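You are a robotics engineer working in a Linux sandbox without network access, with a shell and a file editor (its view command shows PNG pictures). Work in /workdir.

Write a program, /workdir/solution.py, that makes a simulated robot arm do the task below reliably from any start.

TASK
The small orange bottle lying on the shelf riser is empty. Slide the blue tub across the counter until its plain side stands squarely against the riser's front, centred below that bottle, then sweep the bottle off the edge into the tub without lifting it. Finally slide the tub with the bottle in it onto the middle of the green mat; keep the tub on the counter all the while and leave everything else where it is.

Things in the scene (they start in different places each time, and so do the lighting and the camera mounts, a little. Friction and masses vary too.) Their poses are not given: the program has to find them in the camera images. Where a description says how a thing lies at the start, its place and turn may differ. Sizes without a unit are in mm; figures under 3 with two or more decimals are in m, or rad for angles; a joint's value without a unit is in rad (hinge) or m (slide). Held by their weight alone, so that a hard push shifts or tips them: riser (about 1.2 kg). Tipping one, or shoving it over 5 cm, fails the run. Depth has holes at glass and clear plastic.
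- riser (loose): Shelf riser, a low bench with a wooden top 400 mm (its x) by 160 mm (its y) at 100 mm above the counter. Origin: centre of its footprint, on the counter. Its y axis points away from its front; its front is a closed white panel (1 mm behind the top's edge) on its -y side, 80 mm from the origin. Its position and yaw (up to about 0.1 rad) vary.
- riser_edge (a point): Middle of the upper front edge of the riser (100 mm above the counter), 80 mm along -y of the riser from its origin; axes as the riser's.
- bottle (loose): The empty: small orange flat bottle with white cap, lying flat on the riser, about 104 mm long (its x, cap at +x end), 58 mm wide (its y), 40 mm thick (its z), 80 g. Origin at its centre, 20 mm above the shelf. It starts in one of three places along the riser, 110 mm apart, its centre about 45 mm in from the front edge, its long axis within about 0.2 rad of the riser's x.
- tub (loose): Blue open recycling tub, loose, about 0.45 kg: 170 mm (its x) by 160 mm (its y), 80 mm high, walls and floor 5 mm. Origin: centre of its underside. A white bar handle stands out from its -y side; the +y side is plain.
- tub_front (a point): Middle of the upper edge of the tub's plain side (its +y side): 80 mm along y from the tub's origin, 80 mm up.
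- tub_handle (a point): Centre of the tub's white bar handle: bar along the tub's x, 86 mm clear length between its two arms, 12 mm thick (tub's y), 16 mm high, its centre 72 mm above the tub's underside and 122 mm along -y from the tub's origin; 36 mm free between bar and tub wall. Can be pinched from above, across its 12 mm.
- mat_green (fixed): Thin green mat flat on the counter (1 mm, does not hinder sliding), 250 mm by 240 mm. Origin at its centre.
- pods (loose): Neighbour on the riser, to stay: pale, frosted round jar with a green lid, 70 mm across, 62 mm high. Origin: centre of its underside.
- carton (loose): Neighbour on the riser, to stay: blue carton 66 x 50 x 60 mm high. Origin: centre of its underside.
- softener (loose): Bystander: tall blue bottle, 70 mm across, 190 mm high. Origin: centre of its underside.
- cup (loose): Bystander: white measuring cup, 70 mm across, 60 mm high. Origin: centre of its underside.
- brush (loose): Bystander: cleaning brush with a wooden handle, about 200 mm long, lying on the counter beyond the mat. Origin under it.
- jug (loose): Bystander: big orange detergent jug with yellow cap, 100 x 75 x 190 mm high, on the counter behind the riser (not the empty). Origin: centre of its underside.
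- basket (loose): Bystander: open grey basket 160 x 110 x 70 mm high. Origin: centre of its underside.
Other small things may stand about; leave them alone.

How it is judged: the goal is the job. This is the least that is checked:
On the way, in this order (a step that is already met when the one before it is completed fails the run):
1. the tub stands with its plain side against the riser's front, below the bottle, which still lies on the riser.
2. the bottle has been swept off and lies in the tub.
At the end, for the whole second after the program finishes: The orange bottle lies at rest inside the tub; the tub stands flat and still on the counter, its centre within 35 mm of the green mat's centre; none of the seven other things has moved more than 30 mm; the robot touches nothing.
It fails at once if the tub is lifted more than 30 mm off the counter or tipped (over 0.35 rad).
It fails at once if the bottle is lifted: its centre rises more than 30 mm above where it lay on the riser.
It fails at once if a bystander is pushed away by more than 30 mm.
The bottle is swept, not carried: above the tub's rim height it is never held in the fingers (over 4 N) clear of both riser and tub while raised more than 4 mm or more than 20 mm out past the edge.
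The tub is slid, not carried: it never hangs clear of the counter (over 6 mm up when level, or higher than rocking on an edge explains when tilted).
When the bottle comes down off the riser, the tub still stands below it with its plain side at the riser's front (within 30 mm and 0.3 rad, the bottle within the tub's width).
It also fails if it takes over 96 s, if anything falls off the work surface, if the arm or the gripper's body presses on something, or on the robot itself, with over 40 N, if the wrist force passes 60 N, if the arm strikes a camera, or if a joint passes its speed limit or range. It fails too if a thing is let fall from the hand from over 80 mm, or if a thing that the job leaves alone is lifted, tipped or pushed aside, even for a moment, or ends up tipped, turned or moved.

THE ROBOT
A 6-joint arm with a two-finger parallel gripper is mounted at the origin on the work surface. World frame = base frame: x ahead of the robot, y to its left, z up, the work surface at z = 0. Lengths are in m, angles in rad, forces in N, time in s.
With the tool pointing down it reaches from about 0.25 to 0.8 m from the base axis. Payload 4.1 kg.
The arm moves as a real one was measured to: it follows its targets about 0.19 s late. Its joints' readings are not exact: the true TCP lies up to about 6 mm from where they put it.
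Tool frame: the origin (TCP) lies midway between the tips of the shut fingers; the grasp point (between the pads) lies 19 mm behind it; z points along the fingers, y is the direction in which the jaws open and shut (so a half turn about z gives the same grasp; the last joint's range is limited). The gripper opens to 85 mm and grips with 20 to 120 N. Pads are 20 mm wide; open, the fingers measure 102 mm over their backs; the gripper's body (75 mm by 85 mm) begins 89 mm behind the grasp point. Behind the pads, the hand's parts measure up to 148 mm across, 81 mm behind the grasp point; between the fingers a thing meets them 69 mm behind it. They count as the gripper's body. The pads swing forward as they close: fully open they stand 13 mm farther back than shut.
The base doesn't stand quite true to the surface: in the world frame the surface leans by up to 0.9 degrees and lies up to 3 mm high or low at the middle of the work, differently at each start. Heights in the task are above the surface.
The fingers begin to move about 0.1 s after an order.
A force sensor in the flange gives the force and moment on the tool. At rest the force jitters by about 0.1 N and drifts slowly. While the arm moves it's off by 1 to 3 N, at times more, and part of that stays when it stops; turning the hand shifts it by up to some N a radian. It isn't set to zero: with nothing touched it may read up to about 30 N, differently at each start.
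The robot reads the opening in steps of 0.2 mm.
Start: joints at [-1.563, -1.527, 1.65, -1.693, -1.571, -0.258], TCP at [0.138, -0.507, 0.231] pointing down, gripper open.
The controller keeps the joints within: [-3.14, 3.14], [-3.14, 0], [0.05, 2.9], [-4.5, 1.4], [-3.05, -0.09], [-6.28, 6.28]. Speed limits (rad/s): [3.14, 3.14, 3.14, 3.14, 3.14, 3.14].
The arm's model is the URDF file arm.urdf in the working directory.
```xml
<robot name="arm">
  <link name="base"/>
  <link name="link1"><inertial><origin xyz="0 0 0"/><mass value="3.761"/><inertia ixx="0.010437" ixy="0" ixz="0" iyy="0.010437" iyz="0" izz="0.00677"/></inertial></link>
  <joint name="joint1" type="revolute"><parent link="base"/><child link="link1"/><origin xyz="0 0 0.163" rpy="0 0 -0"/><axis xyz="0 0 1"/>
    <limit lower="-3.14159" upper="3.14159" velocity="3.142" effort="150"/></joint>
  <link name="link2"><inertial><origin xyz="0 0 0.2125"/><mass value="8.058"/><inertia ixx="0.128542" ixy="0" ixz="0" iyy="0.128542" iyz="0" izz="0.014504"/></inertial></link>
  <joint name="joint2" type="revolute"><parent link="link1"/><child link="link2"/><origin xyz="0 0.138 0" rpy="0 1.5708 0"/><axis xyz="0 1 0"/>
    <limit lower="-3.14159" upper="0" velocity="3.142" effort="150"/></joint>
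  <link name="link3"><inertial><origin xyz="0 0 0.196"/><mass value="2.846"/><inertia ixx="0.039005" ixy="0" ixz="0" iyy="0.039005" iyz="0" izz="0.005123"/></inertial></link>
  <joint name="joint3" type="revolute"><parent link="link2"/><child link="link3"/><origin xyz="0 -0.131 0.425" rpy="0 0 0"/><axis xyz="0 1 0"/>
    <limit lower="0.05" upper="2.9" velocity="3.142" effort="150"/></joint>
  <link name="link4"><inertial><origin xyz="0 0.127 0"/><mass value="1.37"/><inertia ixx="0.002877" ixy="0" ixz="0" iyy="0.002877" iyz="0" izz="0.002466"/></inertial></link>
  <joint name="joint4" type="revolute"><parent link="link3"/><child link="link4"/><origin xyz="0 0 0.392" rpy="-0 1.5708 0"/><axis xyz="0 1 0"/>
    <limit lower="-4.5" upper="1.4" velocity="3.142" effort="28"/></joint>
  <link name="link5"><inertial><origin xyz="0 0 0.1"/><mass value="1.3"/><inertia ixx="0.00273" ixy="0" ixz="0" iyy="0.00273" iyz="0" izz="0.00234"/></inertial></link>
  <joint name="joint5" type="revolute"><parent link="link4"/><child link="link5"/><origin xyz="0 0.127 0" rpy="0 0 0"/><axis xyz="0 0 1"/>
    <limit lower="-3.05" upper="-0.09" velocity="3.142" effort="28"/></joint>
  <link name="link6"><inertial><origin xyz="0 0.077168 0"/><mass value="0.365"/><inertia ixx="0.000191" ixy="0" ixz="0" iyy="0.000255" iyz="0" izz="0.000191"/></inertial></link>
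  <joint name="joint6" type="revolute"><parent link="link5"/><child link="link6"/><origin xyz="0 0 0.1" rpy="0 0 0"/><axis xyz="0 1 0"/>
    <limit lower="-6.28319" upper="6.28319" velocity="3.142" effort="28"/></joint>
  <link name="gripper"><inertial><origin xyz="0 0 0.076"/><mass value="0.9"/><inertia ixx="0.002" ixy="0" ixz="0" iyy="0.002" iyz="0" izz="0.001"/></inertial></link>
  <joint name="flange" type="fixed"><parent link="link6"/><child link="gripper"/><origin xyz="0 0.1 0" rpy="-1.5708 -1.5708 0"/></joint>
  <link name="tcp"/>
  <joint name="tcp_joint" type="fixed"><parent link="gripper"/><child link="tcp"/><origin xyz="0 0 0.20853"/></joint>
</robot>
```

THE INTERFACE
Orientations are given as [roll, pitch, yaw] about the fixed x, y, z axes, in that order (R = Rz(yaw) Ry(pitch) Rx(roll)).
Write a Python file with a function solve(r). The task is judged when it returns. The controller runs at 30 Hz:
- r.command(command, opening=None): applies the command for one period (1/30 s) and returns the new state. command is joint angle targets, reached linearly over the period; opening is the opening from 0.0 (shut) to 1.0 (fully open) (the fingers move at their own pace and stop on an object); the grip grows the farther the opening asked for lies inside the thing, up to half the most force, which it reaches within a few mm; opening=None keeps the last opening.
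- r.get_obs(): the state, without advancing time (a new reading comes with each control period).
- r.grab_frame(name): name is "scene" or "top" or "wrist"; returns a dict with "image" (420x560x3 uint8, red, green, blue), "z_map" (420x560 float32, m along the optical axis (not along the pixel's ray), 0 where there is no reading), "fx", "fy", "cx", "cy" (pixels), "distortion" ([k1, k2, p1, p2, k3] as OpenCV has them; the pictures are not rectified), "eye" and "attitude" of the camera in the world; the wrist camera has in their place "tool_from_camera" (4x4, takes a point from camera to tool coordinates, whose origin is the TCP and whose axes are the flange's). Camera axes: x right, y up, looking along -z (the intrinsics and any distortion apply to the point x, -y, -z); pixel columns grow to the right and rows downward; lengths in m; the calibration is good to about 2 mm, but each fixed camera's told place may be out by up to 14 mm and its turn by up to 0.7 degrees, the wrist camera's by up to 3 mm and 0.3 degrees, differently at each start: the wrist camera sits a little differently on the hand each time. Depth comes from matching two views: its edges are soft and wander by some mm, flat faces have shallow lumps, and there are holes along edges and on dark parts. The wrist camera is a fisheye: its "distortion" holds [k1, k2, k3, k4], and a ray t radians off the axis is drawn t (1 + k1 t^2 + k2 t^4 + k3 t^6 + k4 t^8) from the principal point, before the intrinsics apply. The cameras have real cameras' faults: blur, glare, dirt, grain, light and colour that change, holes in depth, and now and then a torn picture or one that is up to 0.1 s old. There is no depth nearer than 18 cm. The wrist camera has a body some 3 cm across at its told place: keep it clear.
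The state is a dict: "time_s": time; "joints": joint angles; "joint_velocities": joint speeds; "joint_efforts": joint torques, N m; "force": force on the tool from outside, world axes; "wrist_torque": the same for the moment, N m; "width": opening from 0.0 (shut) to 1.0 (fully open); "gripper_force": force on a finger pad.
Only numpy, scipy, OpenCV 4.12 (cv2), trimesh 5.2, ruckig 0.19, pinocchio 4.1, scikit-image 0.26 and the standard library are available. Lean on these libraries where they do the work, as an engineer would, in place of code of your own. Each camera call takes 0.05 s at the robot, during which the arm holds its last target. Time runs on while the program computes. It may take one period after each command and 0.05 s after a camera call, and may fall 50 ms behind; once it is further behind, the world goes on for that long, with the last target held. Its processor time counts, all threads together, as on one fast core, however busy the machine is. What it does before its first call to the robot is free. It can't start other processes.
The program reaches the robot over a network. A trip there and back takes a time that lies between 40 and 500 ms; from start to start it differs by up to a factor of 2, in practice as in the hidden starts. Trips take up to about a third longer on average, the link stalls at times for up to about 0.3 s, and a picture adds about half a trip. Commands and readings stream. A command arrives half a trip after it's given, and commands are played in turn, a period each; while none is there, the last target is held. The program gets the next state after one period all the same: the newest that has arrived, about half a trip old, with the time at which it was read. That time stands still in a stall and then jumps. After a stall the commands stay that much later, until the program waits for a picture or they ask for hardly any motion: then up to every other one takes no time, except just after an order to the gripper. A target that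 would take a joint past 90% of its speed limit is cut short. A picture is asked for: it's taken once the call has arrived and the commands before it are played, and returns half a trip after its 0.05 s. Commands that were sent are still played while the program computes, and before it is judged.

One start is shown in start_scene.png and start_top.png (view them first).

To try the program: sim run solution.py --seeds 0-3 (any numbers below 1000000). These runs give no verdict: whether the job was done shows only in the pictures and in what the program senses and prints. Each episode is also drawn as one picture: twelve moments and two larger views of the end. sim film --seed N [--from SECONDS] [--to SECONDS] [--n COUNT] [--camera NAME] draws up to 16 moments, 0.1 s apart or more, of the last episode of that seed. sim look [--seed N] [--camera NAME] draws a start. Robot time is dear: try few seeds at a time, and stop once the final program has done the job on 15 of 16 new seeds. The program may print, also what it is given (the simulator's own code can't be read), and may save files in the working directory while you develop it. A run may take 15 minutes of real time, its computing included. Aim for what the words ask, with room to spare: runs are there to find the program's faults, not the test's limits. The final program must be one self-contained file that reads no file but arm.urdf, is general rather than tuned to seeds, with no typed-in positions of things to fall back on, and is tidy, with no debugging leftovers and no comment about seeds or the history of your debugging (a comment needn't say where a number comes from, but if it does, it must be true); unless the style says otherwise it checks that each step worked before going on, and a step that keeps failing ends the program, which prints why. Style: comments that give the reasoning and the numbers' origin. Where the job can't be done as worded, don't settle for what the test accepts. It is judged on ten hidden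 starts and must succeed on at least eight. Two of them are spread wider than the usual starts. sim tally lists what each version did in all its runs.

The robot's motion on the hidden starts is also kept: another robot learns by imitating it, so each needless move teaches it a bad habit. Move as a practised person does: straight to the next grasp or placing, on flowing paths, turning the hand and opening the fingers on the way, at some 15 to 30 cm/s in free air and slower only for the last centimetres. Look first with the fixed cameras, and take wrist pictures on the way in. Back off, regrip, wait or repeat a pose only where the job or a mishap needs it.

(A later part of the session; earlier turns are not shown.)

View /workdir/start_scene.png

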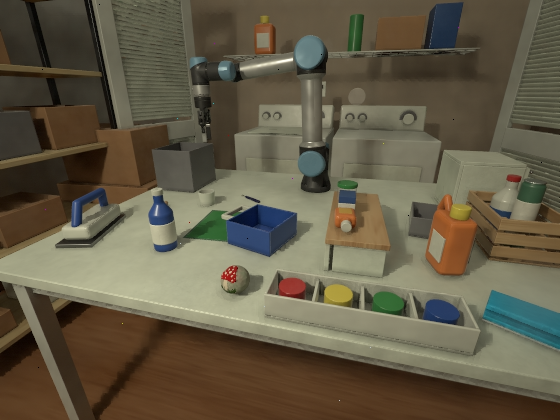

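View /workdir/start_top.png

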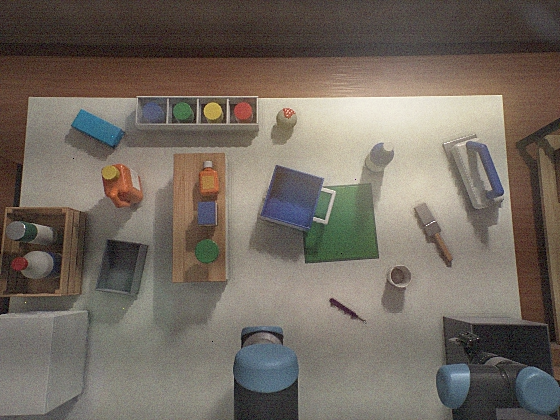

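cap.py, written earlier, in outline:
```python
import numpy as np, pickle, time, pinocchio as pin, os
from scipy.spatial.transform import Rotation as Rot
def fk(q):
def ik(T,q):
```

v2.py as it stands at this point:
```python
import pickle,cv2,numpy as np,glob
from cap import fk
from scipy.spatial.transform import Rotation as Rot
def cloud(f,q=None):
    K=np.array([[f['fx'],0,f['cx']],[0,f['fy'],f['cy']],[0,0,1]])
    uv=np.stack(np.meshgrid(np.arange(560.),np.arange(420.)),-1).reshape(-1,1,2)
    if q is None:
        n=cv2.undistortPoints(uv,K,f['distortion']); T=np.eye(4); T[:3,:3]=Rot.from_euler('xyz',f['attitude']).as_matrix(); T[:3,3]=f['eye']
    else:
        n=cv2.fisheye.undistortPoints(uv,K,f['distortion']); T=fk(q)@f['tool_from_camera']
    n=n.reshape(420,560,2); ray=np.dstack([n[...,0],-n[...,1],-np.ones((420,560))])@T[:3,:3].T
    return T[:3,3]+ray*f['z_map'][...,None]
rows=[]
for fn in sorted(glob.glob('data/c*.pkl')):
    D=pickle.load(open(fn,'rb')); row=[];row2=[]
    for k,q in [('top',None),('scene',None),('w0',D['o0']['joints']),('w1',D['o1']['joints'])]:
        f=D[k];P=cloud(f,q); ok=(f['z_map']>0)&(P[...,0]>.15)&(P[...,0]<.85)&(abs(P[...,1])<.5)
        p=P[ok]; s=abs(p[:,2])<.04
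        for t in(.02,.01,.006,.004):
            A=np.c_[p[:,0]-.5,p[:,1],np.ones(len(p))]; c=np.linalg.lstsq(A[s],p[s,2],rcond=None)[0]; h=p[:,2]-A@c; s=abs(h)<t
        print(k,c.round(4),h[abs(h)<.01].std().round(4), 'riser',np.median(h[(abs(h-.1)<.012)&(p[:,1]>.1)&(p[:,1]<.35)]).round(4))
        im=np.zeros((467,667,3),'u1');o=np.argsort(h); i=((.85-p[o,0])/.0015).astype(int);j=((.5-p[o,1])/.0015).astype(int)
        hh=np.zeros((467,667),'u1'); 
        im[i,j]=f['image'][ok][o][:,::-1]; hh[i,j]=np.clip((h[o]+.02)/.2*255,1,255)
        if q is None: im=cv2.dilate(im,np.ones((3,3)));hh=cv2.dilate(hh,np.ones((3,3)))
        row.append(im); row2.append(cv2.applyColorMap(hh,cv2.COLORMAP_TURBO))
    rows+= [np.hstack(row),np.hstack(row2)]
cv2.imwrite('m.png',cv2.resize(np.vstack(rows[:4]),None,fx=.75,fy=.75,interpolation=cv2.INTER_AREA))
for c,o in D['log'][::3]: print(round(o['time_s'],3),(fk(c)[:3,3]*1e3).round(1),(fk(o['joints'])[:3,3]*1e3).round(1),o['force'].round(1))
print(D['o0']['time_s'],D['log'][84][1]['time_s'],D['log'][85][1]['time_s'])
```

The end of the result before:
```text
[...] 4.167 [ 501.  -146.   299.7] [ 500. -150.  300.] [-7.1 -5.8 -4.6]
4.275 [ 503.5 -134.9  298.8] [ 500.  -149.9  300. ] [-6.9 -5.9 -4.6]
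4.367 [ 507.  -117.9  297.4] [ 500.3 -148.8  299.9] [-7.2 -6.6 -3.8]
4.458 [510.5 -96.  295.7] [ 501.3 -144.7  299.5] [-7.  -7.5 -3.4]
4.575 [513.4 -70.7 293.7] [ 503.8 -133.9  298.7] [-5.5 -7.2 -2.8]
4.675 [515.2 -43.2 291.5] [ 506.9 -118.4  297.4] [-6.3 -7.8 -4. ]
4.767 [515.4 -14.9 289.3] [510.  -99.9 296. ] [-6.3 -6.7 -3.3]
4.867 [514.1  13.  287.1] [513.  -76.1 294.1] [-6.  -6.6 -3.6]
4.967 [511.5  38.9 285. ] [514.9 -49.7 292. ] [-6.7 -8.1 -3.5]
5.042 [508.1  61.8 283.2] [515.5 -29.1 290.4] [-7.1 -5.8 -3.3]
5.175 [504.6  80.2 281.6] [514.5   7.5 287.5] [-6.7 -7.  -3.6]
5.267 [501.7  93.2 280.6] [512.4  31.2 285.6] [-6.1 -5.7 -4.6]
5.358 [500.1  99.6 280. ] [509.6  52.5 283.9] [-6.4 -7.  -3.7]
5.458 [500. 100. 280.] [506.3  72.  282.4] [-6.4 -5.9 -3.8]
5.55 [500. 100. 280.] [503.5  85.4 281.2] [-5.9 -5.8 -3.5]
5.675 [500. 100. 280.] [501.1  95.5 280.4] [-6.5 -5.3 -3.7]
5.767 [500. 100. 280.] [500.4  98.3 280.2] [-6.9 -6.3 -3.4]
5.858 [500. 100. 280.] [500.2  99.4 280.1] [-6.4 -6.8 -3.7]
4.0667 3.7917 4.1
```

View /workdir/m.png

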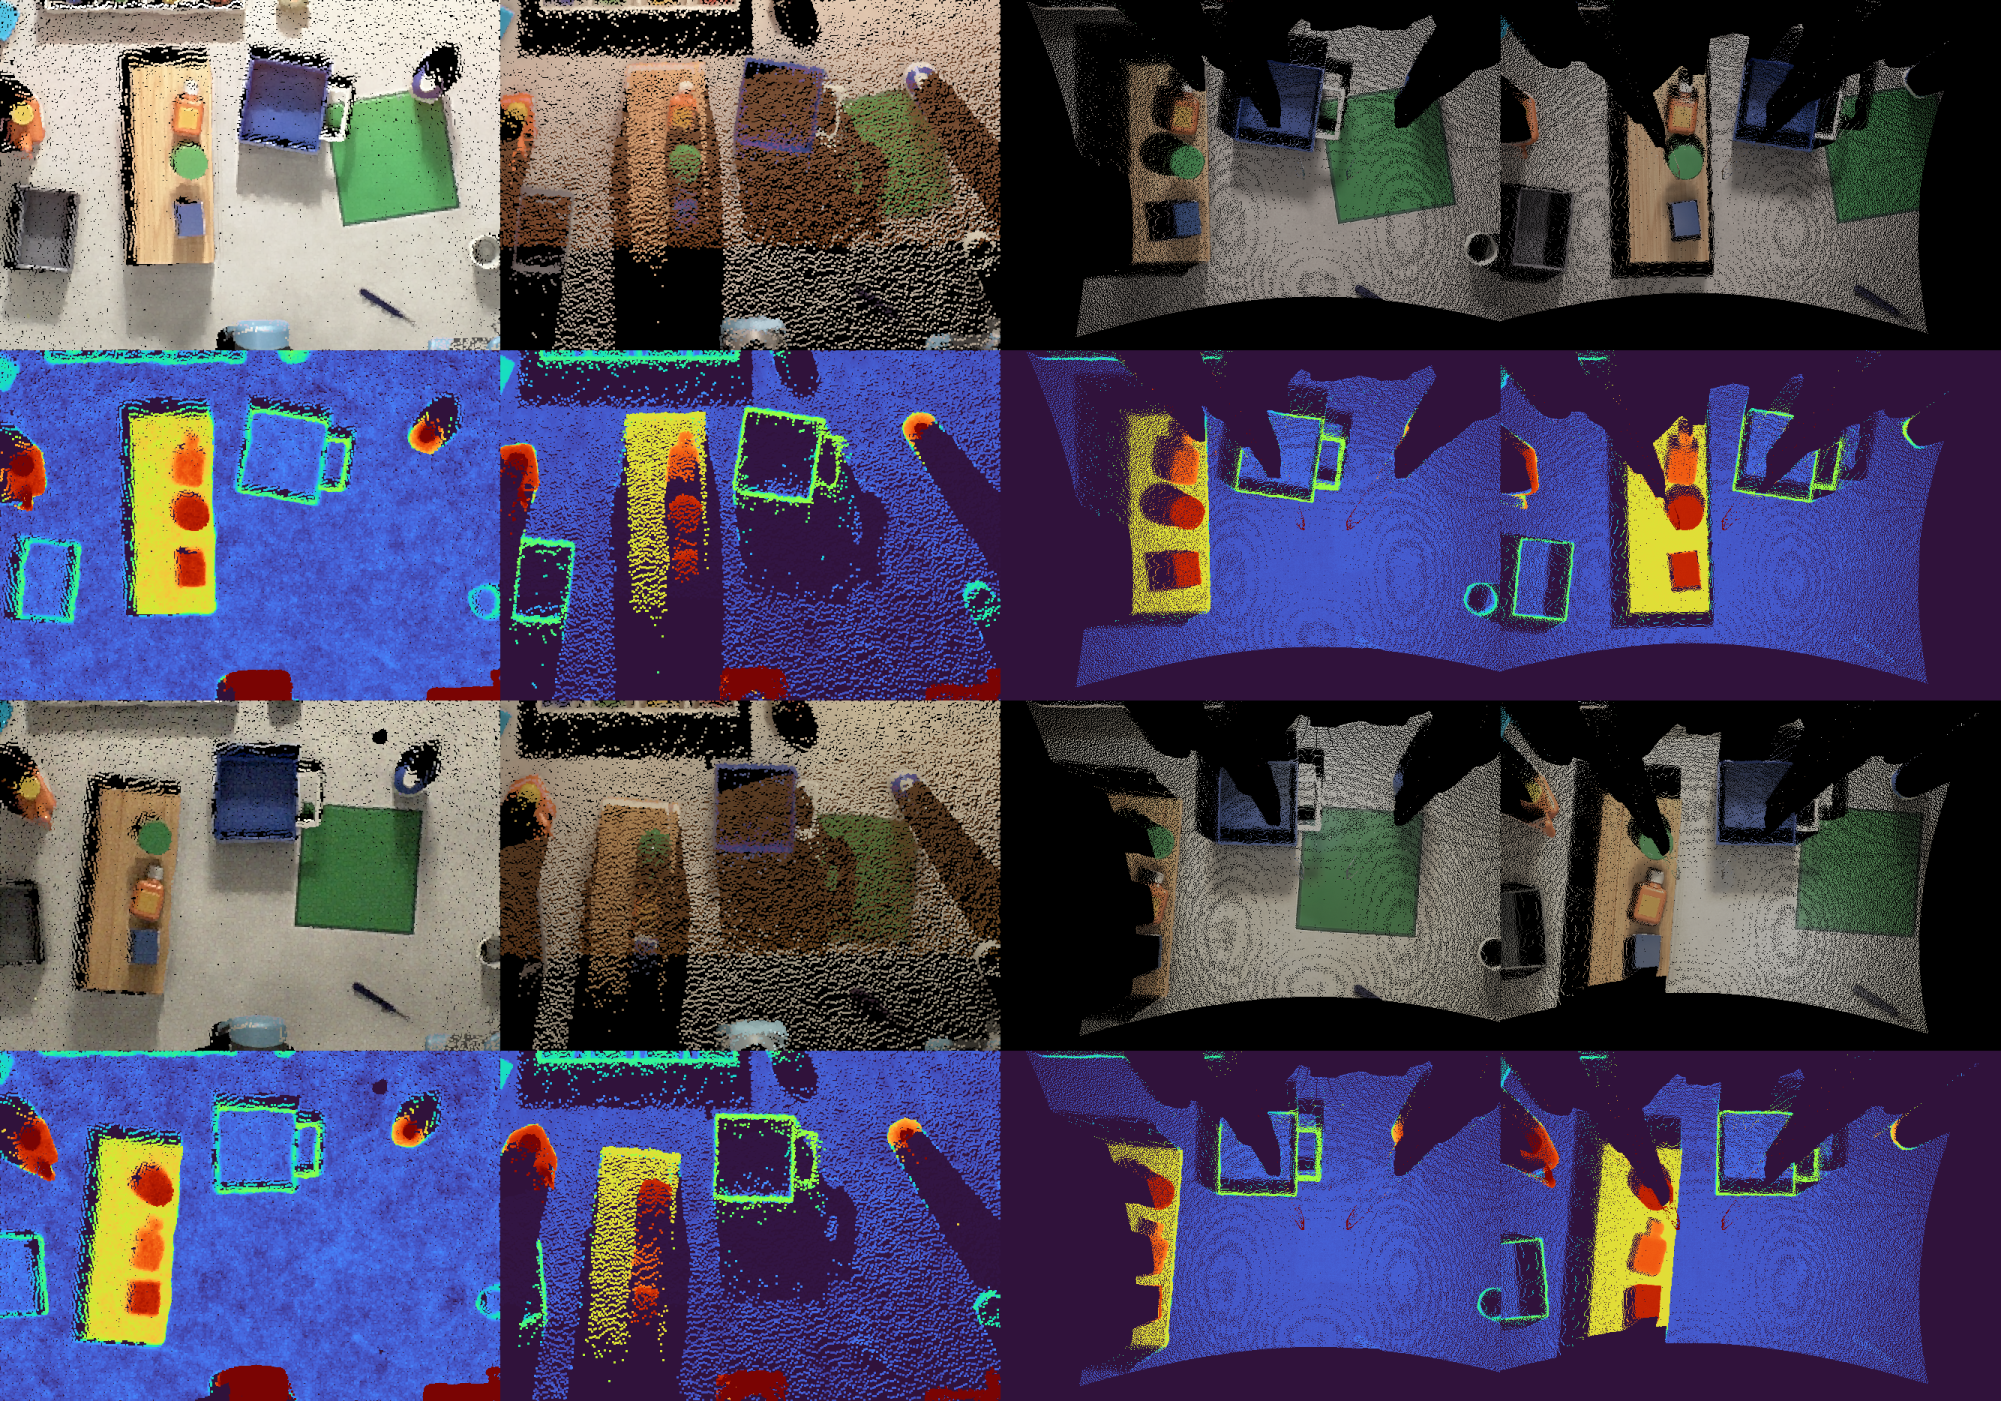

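```bash
cd /workdir; cat > v3.py <<'E'
exec(open('v2.py').read().split('rows=[]')[0])
rows=[]
for fn in sorted(glob.glob('data/c*.pkl')):
    D=pickle.load(open(fn,'rb')); row=[]
    for k,q in [('top',None),('scene',None),('w0',D['o0']['joints']),('w1',D['o1']['joints'])]:
        f=D[k];P=cloud(f,q); ok=(f['z_map']>0)&(P[...,0]>.15)&(P[...,0]<.85)&(abs(P[...,1])<.5)
        p=P[ok]; s=abs(p[:,2])<.04
        for t in(.02,.01,.006,.004):
            A=np.c_[p[:,0]-.5,p[:,1],np.ones(len(p))]; c=np.linalg.lstsq(A[s],p[s,2],rcond=None)[0]; h=p[:,2]-A@c; s=abs(h)<t
        H=P[...,2]-(P[...,0]-.5)*c[0]-P[...,1]*c[1]-c[2]
        row.append(cv2.applyColorMap(np.clip(H/.008*128+128,0,255).astype('u1'),cv2.COLORMAP_TURBO))
    rows.append(np.hstack(row))
cv2.imwrite('m.png',cv2.resize(np.vstack(rows),None,fx=.75,fy=.75,interpolation=cv2.INTER_AREA))
E
python v3.py
```

View /workdir/m.png

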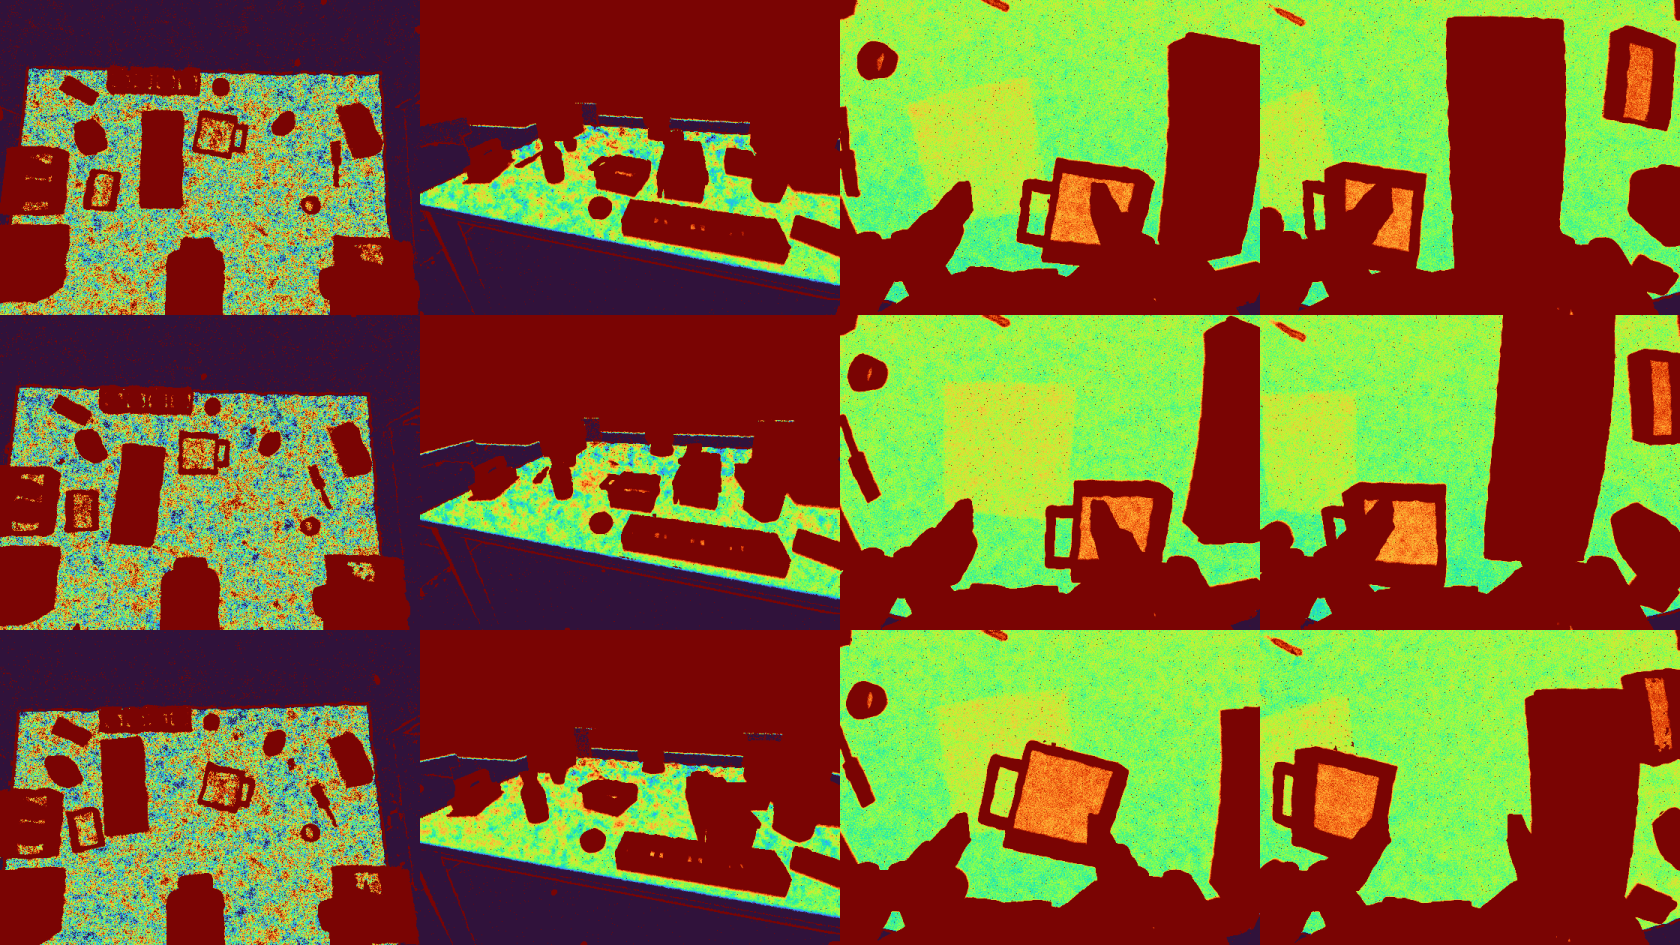

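```bash
cd /workdir; cat > solution.py <<'E'
"""Dock a tub against a shelf riser, sweep a bottle into it, slide it onto a mat.

The overhead camera maps the counter once. The wrist camera, on the way to each
contact, ties that map to the hand and checks the step before. The tub is steered
by pinching its handle; the bottle is pushed with the back of the shut fingers.

Everything is planned in counter coordinates: (x, y) on the counter and height
along its normal. A flat pose is (x, y, yaw), a hand pose (x, y, height, yaw).
"""
import itertools

import cv2
import numpy as np
import pinocchio as pin
from scipy import ndimage
from scipy.optimize import least_squares
from scipy.spatial.transform import Rotation

cv2.setNumThreads(1)  # the time of every thread is charged to the robot's clock

# Sizes from the task description, m.
TUB = np.array([0.170, 0.160])
TUB_HEIGHT = 0.080
HANDLE = np.array([0.0, -0.122])
HANDLE_HEIGHT = 0.072
BAR_THICKNESS = 0.012
RISER = np.array([0.400, 0.160])
RISER_HEIGHT = 0.100
PANEL_Y = -0.079
BOTTLE = np.array([0.104, 0.058])
BOTTLE_THICKNESS = 0.040
MAT = np.array([0.250, 0.240])
MAX_OPENING = 0.085
FINGER_THICKNESS = 0.0085  # (102 mm over the backs - 85 mm opening) / 2
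PAD_TO_TIP = 0.019
DT = 1 / 30

# Not in the description; read off wrist pictures.
BOTTLE_BODY = np.array([0.076, 0.058])  # the orange part, without neck and cap
RISER_BOARD = 0.012  # thickness of the wooden top


class Failure(Exception):
    """A step did not work; the message says why."""


# ---------------------------------------------------------------- flat geometry

def rot(yaw):
    c, s = np.cos(yaw), np.sin(yaw)
    return np.array([[c, -s], [s, c]])


def wrap(angle, period=2 * np.pi):
    return (angle + period / 2) % period - period / 2


def to_world(pose, points):
    return np.asarray(points) @ rot(pose[2]).T + pose[:2]


def to_local(pose, points):
    return (np.asarray(points) - pose[:2]) @ rot(pose[2])


def inside(pose, size, points, margin=0.0):
    return np.all(np.abs(to_local(pose, points)) < size / 2 + margin, axis=-1)


def counter_frame(plane):
    """4x4 from counter to world coordinates, for the plane z = a x + b y + c."""
    normal = np.array([-plane[0], -plane[1], 1.0])
    frame = np.eye(4)
    frame[:3, :3] = pin.Quaternion.FromTwoVectors(np.array([0.0, 0.0, 1.0]), normal).matrix()
    frame[2, 3] = plane[2]
    return frame


# ------------------------------------------------------------------- perception

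class View:
    """One picture, with every pixel placed in counter coordinates."""

    _rays = {}

    def __init__(self, name, frame, tool):
        if name == "wrist":
            camera = tool @ frame["tool_from_camera"]
        else:
            camera = np.eye(4)
            camera[:3, :3] = Rotation.from_euler("xyz", frame["attitude"]).as_matrix()
            camera[:3, 3] = frame["eye"]
        rays, depth = self._pixel_rays(name, frame), frame["z_map"]
        self.valid = depth > 0
        sample = (rays[::5, ::5] * depth[::5, ::5, None])[self.valid[::5, ::5]]
        self.plane = self._fit_counter(sample @ camera[:3, :3].T + camera[:3, 3])

        camera = (np.linalg.inv(counter_frame(self.plane)) @ camera).astype(np.float32)
        self.eye = camera[:3, 3]
        self.rays = cv2.transform(rays, camera[:3, :3])
        points = self.rays * depth[..., None] + self.eye
        self.xy = points[..., :2]
        # The median fills pinholes and takes the grain out of the heights.
        self.height = cv2.medianBlur(np.where(self.valid, points[..., 2], np.float32(-1)), 3)
        # Wide holes in depth are the robot's own fingers; outlines there are false.
        holes = cv2.morphologyEx((~self.valid).astype(np.uint8), cv2.MORPH_OPEN, np.ones((7, 7)))
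        self.hidden = cv2.dilate(holes, np.ones((9, 9))) > 0

        # The counter is white, so its median colour is the colour of the light.
        image = cv2.GaussianBlur(frame["image"].astype(np.float32), (0, 0), 0.8)
        white = np.median(image[::5, ::5][np.abs(self.height[::5, ::5]) < 0.005], axis=0)
        red, green, blue = (channel / level for channel, level in zip(cv2.split(image), white))
        total = red + green + blue + 0.15  # the constant mutes noise in dark pixels
        self.blueness = (blue - np.maximum(red, green)) / total
        self.greenness = (green - np.maximum(red, blue)) / total
        self.warmth = (red - blue) / total

    @classmethod
    def _pixel_rays(cls, name, frame):
        if name not in cls._rays:
            rows, cols = frame["z_map"].shape
            pixels = np.dstack(np.meshgrid(np.arange(cols), np.arange(rows))).astype(np.float32)
            k = np.array([[frame["fx"], 0, frame["cx"]], [0, frame["fy"], frame["cy"]], [0, 0, 1]])
            lens = cv2.fisheye if name == "wrist" else cv2
            flat = lens.undistortPoints(pixels.reshape(-1, 1, 2), k, np.asarray(frame["distortion"], float))
            x, y = flat.reshape(rows, cols, 2).transpose(2, 0, 1)
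            cls._rays[name] = np.dstack([x, -y, -np.ones_like(x)])
        return cls._rays[name]

    @staticmethod
    def _fit_counter(points):
        """Plane through the points near z = 0, with a shrinking band to shed objects."""
        points = points[np.hypot(points[:, 0], points[:, 1]) < 0.95]
        design = np.c_[points[:, :2], np.ones(len(points))]
        plane = np.zeros(3)
        for band in (0.04, 0.02, 0.01, 0.006, 0.004):
            near = np.abs(points[:, 2] - design @ plane) < band
            if near.sum() < 200:
                raise Failure("the counter is not in the picture")
            plane = np.linalg.lstsq(design[near], points[near, 2], rcond=None)[0]
        return plane

    def on_level(self, rays, height):
        """Where rays cross a known height: sharper than the depth, whose edges wander."""
        return self.eye[:2] + rays[..., :2] * ((height - self.eye[2]) / rays[..., 2:])

    def blobs(self, mask, height, min_area):
        """The mask's connected parts, largest first, as (mask, points at that height)."""
        count, labels, stats, _ = cv2.connectedComponentsWithStats(mask.astype(np.uint8))
        for label in 1 + np.argsort(-stats[1:, cv2.CC_STAT_AREA])[:6]:
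            if stats[label, cv2.CC_STAT_AREA] < 50:
                return
            blob = labels == label
            points = self.on_level(self.rays[blob], height).astype(np.float32)
            if cv2.contourArea(cv2.convexHull(points)) > min_area:
                yield blob, points

    def outline(self, blob, height, skip=None):
        contours, _ = cv2.findContours(blob.astype(np.uint8), cv2.RETR_EXTERNAL, cv2.CHAIN_APPROX_NONE)
        col, row = np.vstack(contours)[:, 0].T
        rows, cols = blob.shape
        keep = (row > 1) & (col > 1) & (row < rows - 2) & (col < cols - 2) & ~self.hidden[row, col]
        if skip is not None:
            keep &= ~skip[row, col]
        return self.on_level(self.rays[row[keep], col[keep]], height).astype(float)

    def fit_box(self, outline, guess, size, top, bottom):
        """Fit an upright box's silhouette to an outline taken at the height of its top.

        Sides that face the camera show down to their lower edge. A fourth unknown, a
        rim all round, soaks up blur and the choice of colour threshold. Returns the
        pose and the share of the outline that lies on the silhouette.
        """
        if len(outline) < 30:
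            return guess, 0.0
        shrink = (self.eye[2] - top) / (self.eye[2] - bottom)
        pixel = max((self.eye[2] - top) / 400, 0.001)  # both focal lengths are near 400 px
        half = np.tile(size / 2, 2)

        def misfit(p):
            local, eye = to_local(p, outline), to_local(p, self.eye[:2])
            eye = np.r_[eye, -eye]
            extent = np.maximum(half, eye + (half - eye) * shrink)
            return np.r_[(np.c_[local, -local] - extent).max(axis=1) - p[3], p[3]]

        p = np.r_[guess, 0.0]
        for scale in (0.008, 0.7 * pixel):
            p = least_squares(misfit, p, loss="cauchy", f_scale=scale,
                              x_scale=[1, 1, 10, 1], xtol=1e-4, ftol=1e-4, max_nfev=25).x
        if abs(p[3]) > 0.008:
            return p[:3], 0.0
        return p[:3], np.mean(np.abs(misfit(p)) < 0.001 + pixel)


def bounding_pose(points):
    """Centre of the tightest rectangle, and the yaw of its side nearest to world x."""
    centre, _, degrees = cv2.minAreaRect(points.astype(np.float32))
    return np.r_[centre, wrap(np.radians(degrees), np.pi / 2)]


def find_tub(view, expected=None):
    """The tub's pose: a blue box of the right size with a bar beside one wall."""
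    blue = (view.blueness > 0.06) & (view.height < TUB_HEIGHT + 0.015)
    blue = cv2.morphologyEx(blue.astype(np.uint8), cv2.MORPH_OPEN, np.ones((3, 3)))
    raised = view.xy[view.valid & (np.abs(view.height - 0.070) < 0.025)]
    for blob, points in view.blobs(blue, TUB_HEIGHT, 0.4 * TUB.prod()):
        guess = bounding_pose(points)
        if expected is None:
            turns = [guess + [0, 0, k * np.pi / 2] for k in (0, 1, -1, 2)]
            guess = max(turns, key=lambda p: inside(
                np.r_[to_world(p, HANDLE), p[2]], np.array([0.08, 0.03]), raised).sum())
        elif np.linalg.norm(guess[:2] - expected[:2]) > 0.09:
            continue
        else:
            guess[2] = expected[2] + wrap(guess[2] - expected[2], np.pi / 2)
        pose, share = view.fit_box(view.outline(blob, TUB_HEIGHT), guess, TUB, TUB_HEIGHT, 0.0)
        print("tub", pose.round(4), round(share, 2))  #DBG
        if share > 0.55:
            return pose
    raise Failure("the tub was not found")


def find_riser(view, expected=None):
    """The riser's pose from its wooden top; its y axis is returned with y > 0."""
    level = np.abs(view.height - RISER_HEIGHT) < 0.012
    # Depth picks the board out, colour draws its edge.
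    near_level = cv2.dilate(cv2.morphologyEx(level.astype(np.uint8), cv2.MORPH_OPEN, np.ones((5, 5))),
                            np.ones((9, 9))) > 0
    wood = near_level & (view.warmth > 0.07)
    standing = cv2.dilate((view.height > RISER_HEIGHT + 0.02).astype(np.uint8), np.ones((5, 5))) > 0
    for blob, points in view.blobs(wood, RISER_HEIGHT, 0.3 * RISER.prod()):
        guess = bounding_pose(points) if expected is None else expected
        outline = view.outline(blob, RISER_HEIGHT, skip=standing)
        pose, share = view.fit_box(outline, guess, RISER, RISER_HEIGHT, RISER_HEIGHT - RISER_BOARD)
        print("riser", pose.round(4), round(share, 2))  #DBG
        if share > 0.55:
            return pose
    raise Failure("the riser was not found")


def find_bottle(view, riser):
    """The bottle's pose on the riser (x towards its cap), or None if it is not there."""
    top = RISER_HEIGHT + BOTTLE_THICKNESS
    raised = (np.abs(view.height - top) < 0.018) & view.valid
    raised[raised] = inside(riser, RISER, view.xy[raised], 0.02)
    orange = cv2.morphologyEx((raised & (view.warmth > 0.12)).astype(np.uint8),
                              cv2.MORPH_CLOSE, np.ones((3, 3)))
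    orange = cv2.morphologyEx(orange, cv2.MORPH_OPEN, np.ones((5, 5))) > 0
    for blob, _ in view.blobs(orange, top, 0.5 * BOTTLE_BODY.prod()):
        points = view.xy[blob & view.valid]
        body = bounding_pose(points)
        # The cap is the pale raised part just beyond one end of the body.
        pale = to_local(body, view.xy[raised & (np.abs(view.warmth) < 0.08)])
        cap = pale[(np.abs(np.abs(pale[:, 0]) - 0.055) < 0.012) & (np.abs(pale[:, 1]) < 0.012)]
        if np.sum(np.sign(cap[:, 0])) < 0:
            body[2] = wrap(body[2] + np.pi)
        print("bottle", body.round(4), np.ptp(to_local(body, points), axis=0).round(4), len(cap), cap.max(0) if len(cap) else 0)  #DBG
        return np.r_[to_world(body, [(BOTTLE[0] - BOTTLE_BODY[0]) / 2, 0]), body[2]]
    return None


def find_mat(view, expected=None):
    """The mat's pose from those parts of its edge that nothing covers."""
    green = (view.greenness > 0.05) & (view.height < 0.02)
    green = cv2.morphologyEx(green.astype(np.uint8), cv2.MORPH_OPEN, np.ones((3, 3)))
    covered = cv2.dilate(((view.height > 0.02) | (view.blueness > 0.06)).astype(np.uint8), np.ones((5, 5))) > 0
    # The tub may cut the mat in two: join all green within a mat's reach of the largest piece.
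    for _, points in view.blobs(green, 0.0, 0.1 * MAT.prod()):
        pieces = green > 0
        spots = view.on_level(view.rays[pieces], 0.0)
        near = np.linalg.norm(spots - points.mean(axis=0), axis=1) < MAT.max()
        pieces[pieces] = near
        guess = bounding_pose(spots[near]) if expected is None else expected
        pose, share = view.fit_box(view.outline(pieces, 0.0, skip=covered), guess, MAT, 0.0, 0.0)
        print("mat", pose.round(4), round(share, 2))  #DBG
        if share > 0.55:
            return pose
    raise Failure("the mat was not found")
E
cat > t1.py <<'E'
import pickle,glob,time,numpy as np,cv2
from solution import *
from cap import fk
rows=[]
for fn in sorted(glob.glob('data/c*.pkl')):
    D=pickle.load(open(fn,'rb'));print(fn); row=[]
    for k,q in [('top',None),('top2',None),('w0',D['o0']['joints']),('w1',D['o1']['joints'])]:
        t=time.process_time()
        v=View('top' if q is None else 'wrist',D[k],None if q is None else fk(q)); print('--',k,round(time.process_time()-t,3))
        try:
            tub=find_tub(v,None if q is None else tub0)
            ri=find_riser(v,None if q is None else ri0); print('   rel',to_local(ri,tub[:2]).round(4),round(tub[2]-ri[2],4))
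            b=find_bottle(v,ri); print('   brel',None if b is None else to_local(ri,b[:2]).round(4))
        except Failure as e: print(e)
        try: find_mat(v,None if q is None else None)
        except Failure as e: print(e)
        if q is None: tub0,ri0=tub,ri
        print(round(time.process_time()-t,3))
        if k!='top2': row.append(np.clip(np.dstack([v.blueness,v.greenness,v.warmth])*800,0,255).astype('u1'))
    rows.append(np.hstack(row))
cv2.imwrite('m.png',np.vstack(rows))
E
python t1.py
```

View /workdir/m.png

```text
data/c0_1357.pkl
-- top 0.178
tub [ 0.6383 -0.0695 -0.1502] 0.77
riser [0.5199 0.1534 0.0129] 0.97
   rel [ 0.1155 -0.2244] -0.1631
bottle [ 0.6208  0.1219 -0.0059] [0.0814 0.0562] 38 [0.06056285 0.00877757]
   brel [ 0.1145 -0.033 ]
mat [ 0.5375 -0.2826  0.1607] 0.94
0.283
-- top2 0.419
tub [ 0.6412 -0.0665 -0.1581] 0.61
riser [0.5199 0.1534 0.0133] 0.95
   rel [ 0.1184 -0.2214] -0.1714
bottle [ 0.6213  0.1207 -0.0017] [0.0829 0.0596] 39 [0.05942422 0.01137056]
   brel [ 0.115  -0.0342]
mat [ 0.5376 -0.2825  0.16  ] 0.93
0.491
-- w0 0.166
tub [ 0.6505 -0.0578 -0.1979] 0.61
riser [0.5269 0.1627 0.0232] 0.95
   rel [ 0.1185 -0.2233] -0.2211
bottle [ 0.6282  0.138  -0.0678] [0.0851 0.0684] 120 [0.06670152 0.01021514]
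   brel [ 0.1146 -0.0283]
mat [ 0.5446 -0.2741  0.1601] 0.99
0.244
-- w1 0.024
tub [ 0.6429 -0.0598 -0.1554] 0.66
riser [0.5278 0.1672 0.0211] 1.0
   rel [ 0.1103 -0.2294] -0.1765
bottle [ 0.6284  0.1376 -0.1334] [0.0852 0.0603] 301 [0.06690327 0.01199707]
   brel [ 0.1138 -0.0339]
mat [ 0.5453 -0.2709  0.164 ] 0.95
0.103
data/c1_1359.pkl
-- top 0.09
tub [ 0.6556 -0.0123 -0.0341] 1.0
riser [ 0.468   0.2334 -0.0843] 1.0
   rel [ 0.2076 -0.229 ] 0.0502
bottle [ 0.4543  0.2025 -0.1857] [0.0831 0.0526] 32 [0.05950773 0.00734637]
   brel [ 0.0028 -0.0333]
mat [ 0.5145 -0.2167 -0.075 ] 1.0
0.145
-- top2 0.064
tub [ 0.6548 -0.0124 -0.0245] 0.98
riser [ 0.468   0.2333 -0.084 ] 1.0
   rel [ 0.2068 -0.2291] 0.0595
bottle [ 0.455   0.2016 -0.2877] [0.0825 0.0551] 49 [0.05956837 0.01125569]
   brel [ 0.0034 -0.0356]
mat [ 0.5144 -0.2165 -0.0724] 0.97
0.107
-- w0 0.169
tub [ 0.6466 -0.0105 -0.0173] 0.87
riser [ 0.4613  0.2296 -0.0787] 0.8
   rel [ 0.2036 -0.2248] 0.0614
bottle [0.4462 0.1861 0.0981] [0.0816 0.0433] 197 [0.06404897 0.01142585]
   brel [ 0.0022 -0.0421]
mat [ 0.5072 -0.2184 -0.0711] 0.66
0.23
-- w1 0.012
tub [ 0.6449 -0.0149 -0.0184] 0.75
riser [ 0.4597  0.2337 -0.081 ] 0.89
   rel [ 0.2047 -0.2328] 0.0626
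bottle [ 0.4477  0.2044 -0.2737] [0.0844 0.0607] 599 [0.06411978 0.01183283]
   brel [ 0.0042 -0.0328]
mat [ 0.5116 -0.2175 -0.0608] 0.7
0.084
data/c2_1358.pkl
-- top 0.013
tub [ 0.5492 -0.0908 -0.2575] 0.99
riser [0.559  0.3221 0.0872] 1.0
   rel [-0.0457 -0.4104] -0.3447
bottle [0.4423 0.2768 0.0014] [0.0825 0.0556] 37 [0.06295659 0.01101437]
   brel [-0.1063 -0.0362]
mat [ 0.4883 -0.1897  0.0915] 0.99
0.055
-- top2 0.011
tub [ 0.5493 -0.0908 -0.2577] 0.99
riser [0.5591 0.3221 0.0871] 1.0
   rel [-0.0458 -0.4105] -0.3448
bottle [ 0.4437  0.2765 -0.0082] [0.0794 0.0539] 39 [0.06124882 0.01189818]
   brel [-0.105  -0.0367]
mat [ 0.4885 -0.1896  0.0924] 0.99
0.061
-- w0 0.027
tub [ 0.5665 -0.1174 -0.2526] 0.83
riser [0.5765 0.2983 0.0939] 0.82
   rel [-0.049  -0.4129] -0.3465
   brel None
mat [ 0.5063 -0.2136  0.101 ] 0.96
0.084
-- w1 0.012
tub [ 0.5655 -0.1115 -0.2387] 0.8
riser [0.5766 0.3011 0.0882] 0.86
   rel [-0.0474 -0.41  ] -0.3269
bottle [0.4589 0.2581 0.0598] [0.0839 0.0621] 311 [0.06323112 0.0114656 ]
   brel [-0.1071 -0.0329]
mat [ 0.5043 -0.2112  0.0943] 0.65
0.091
```

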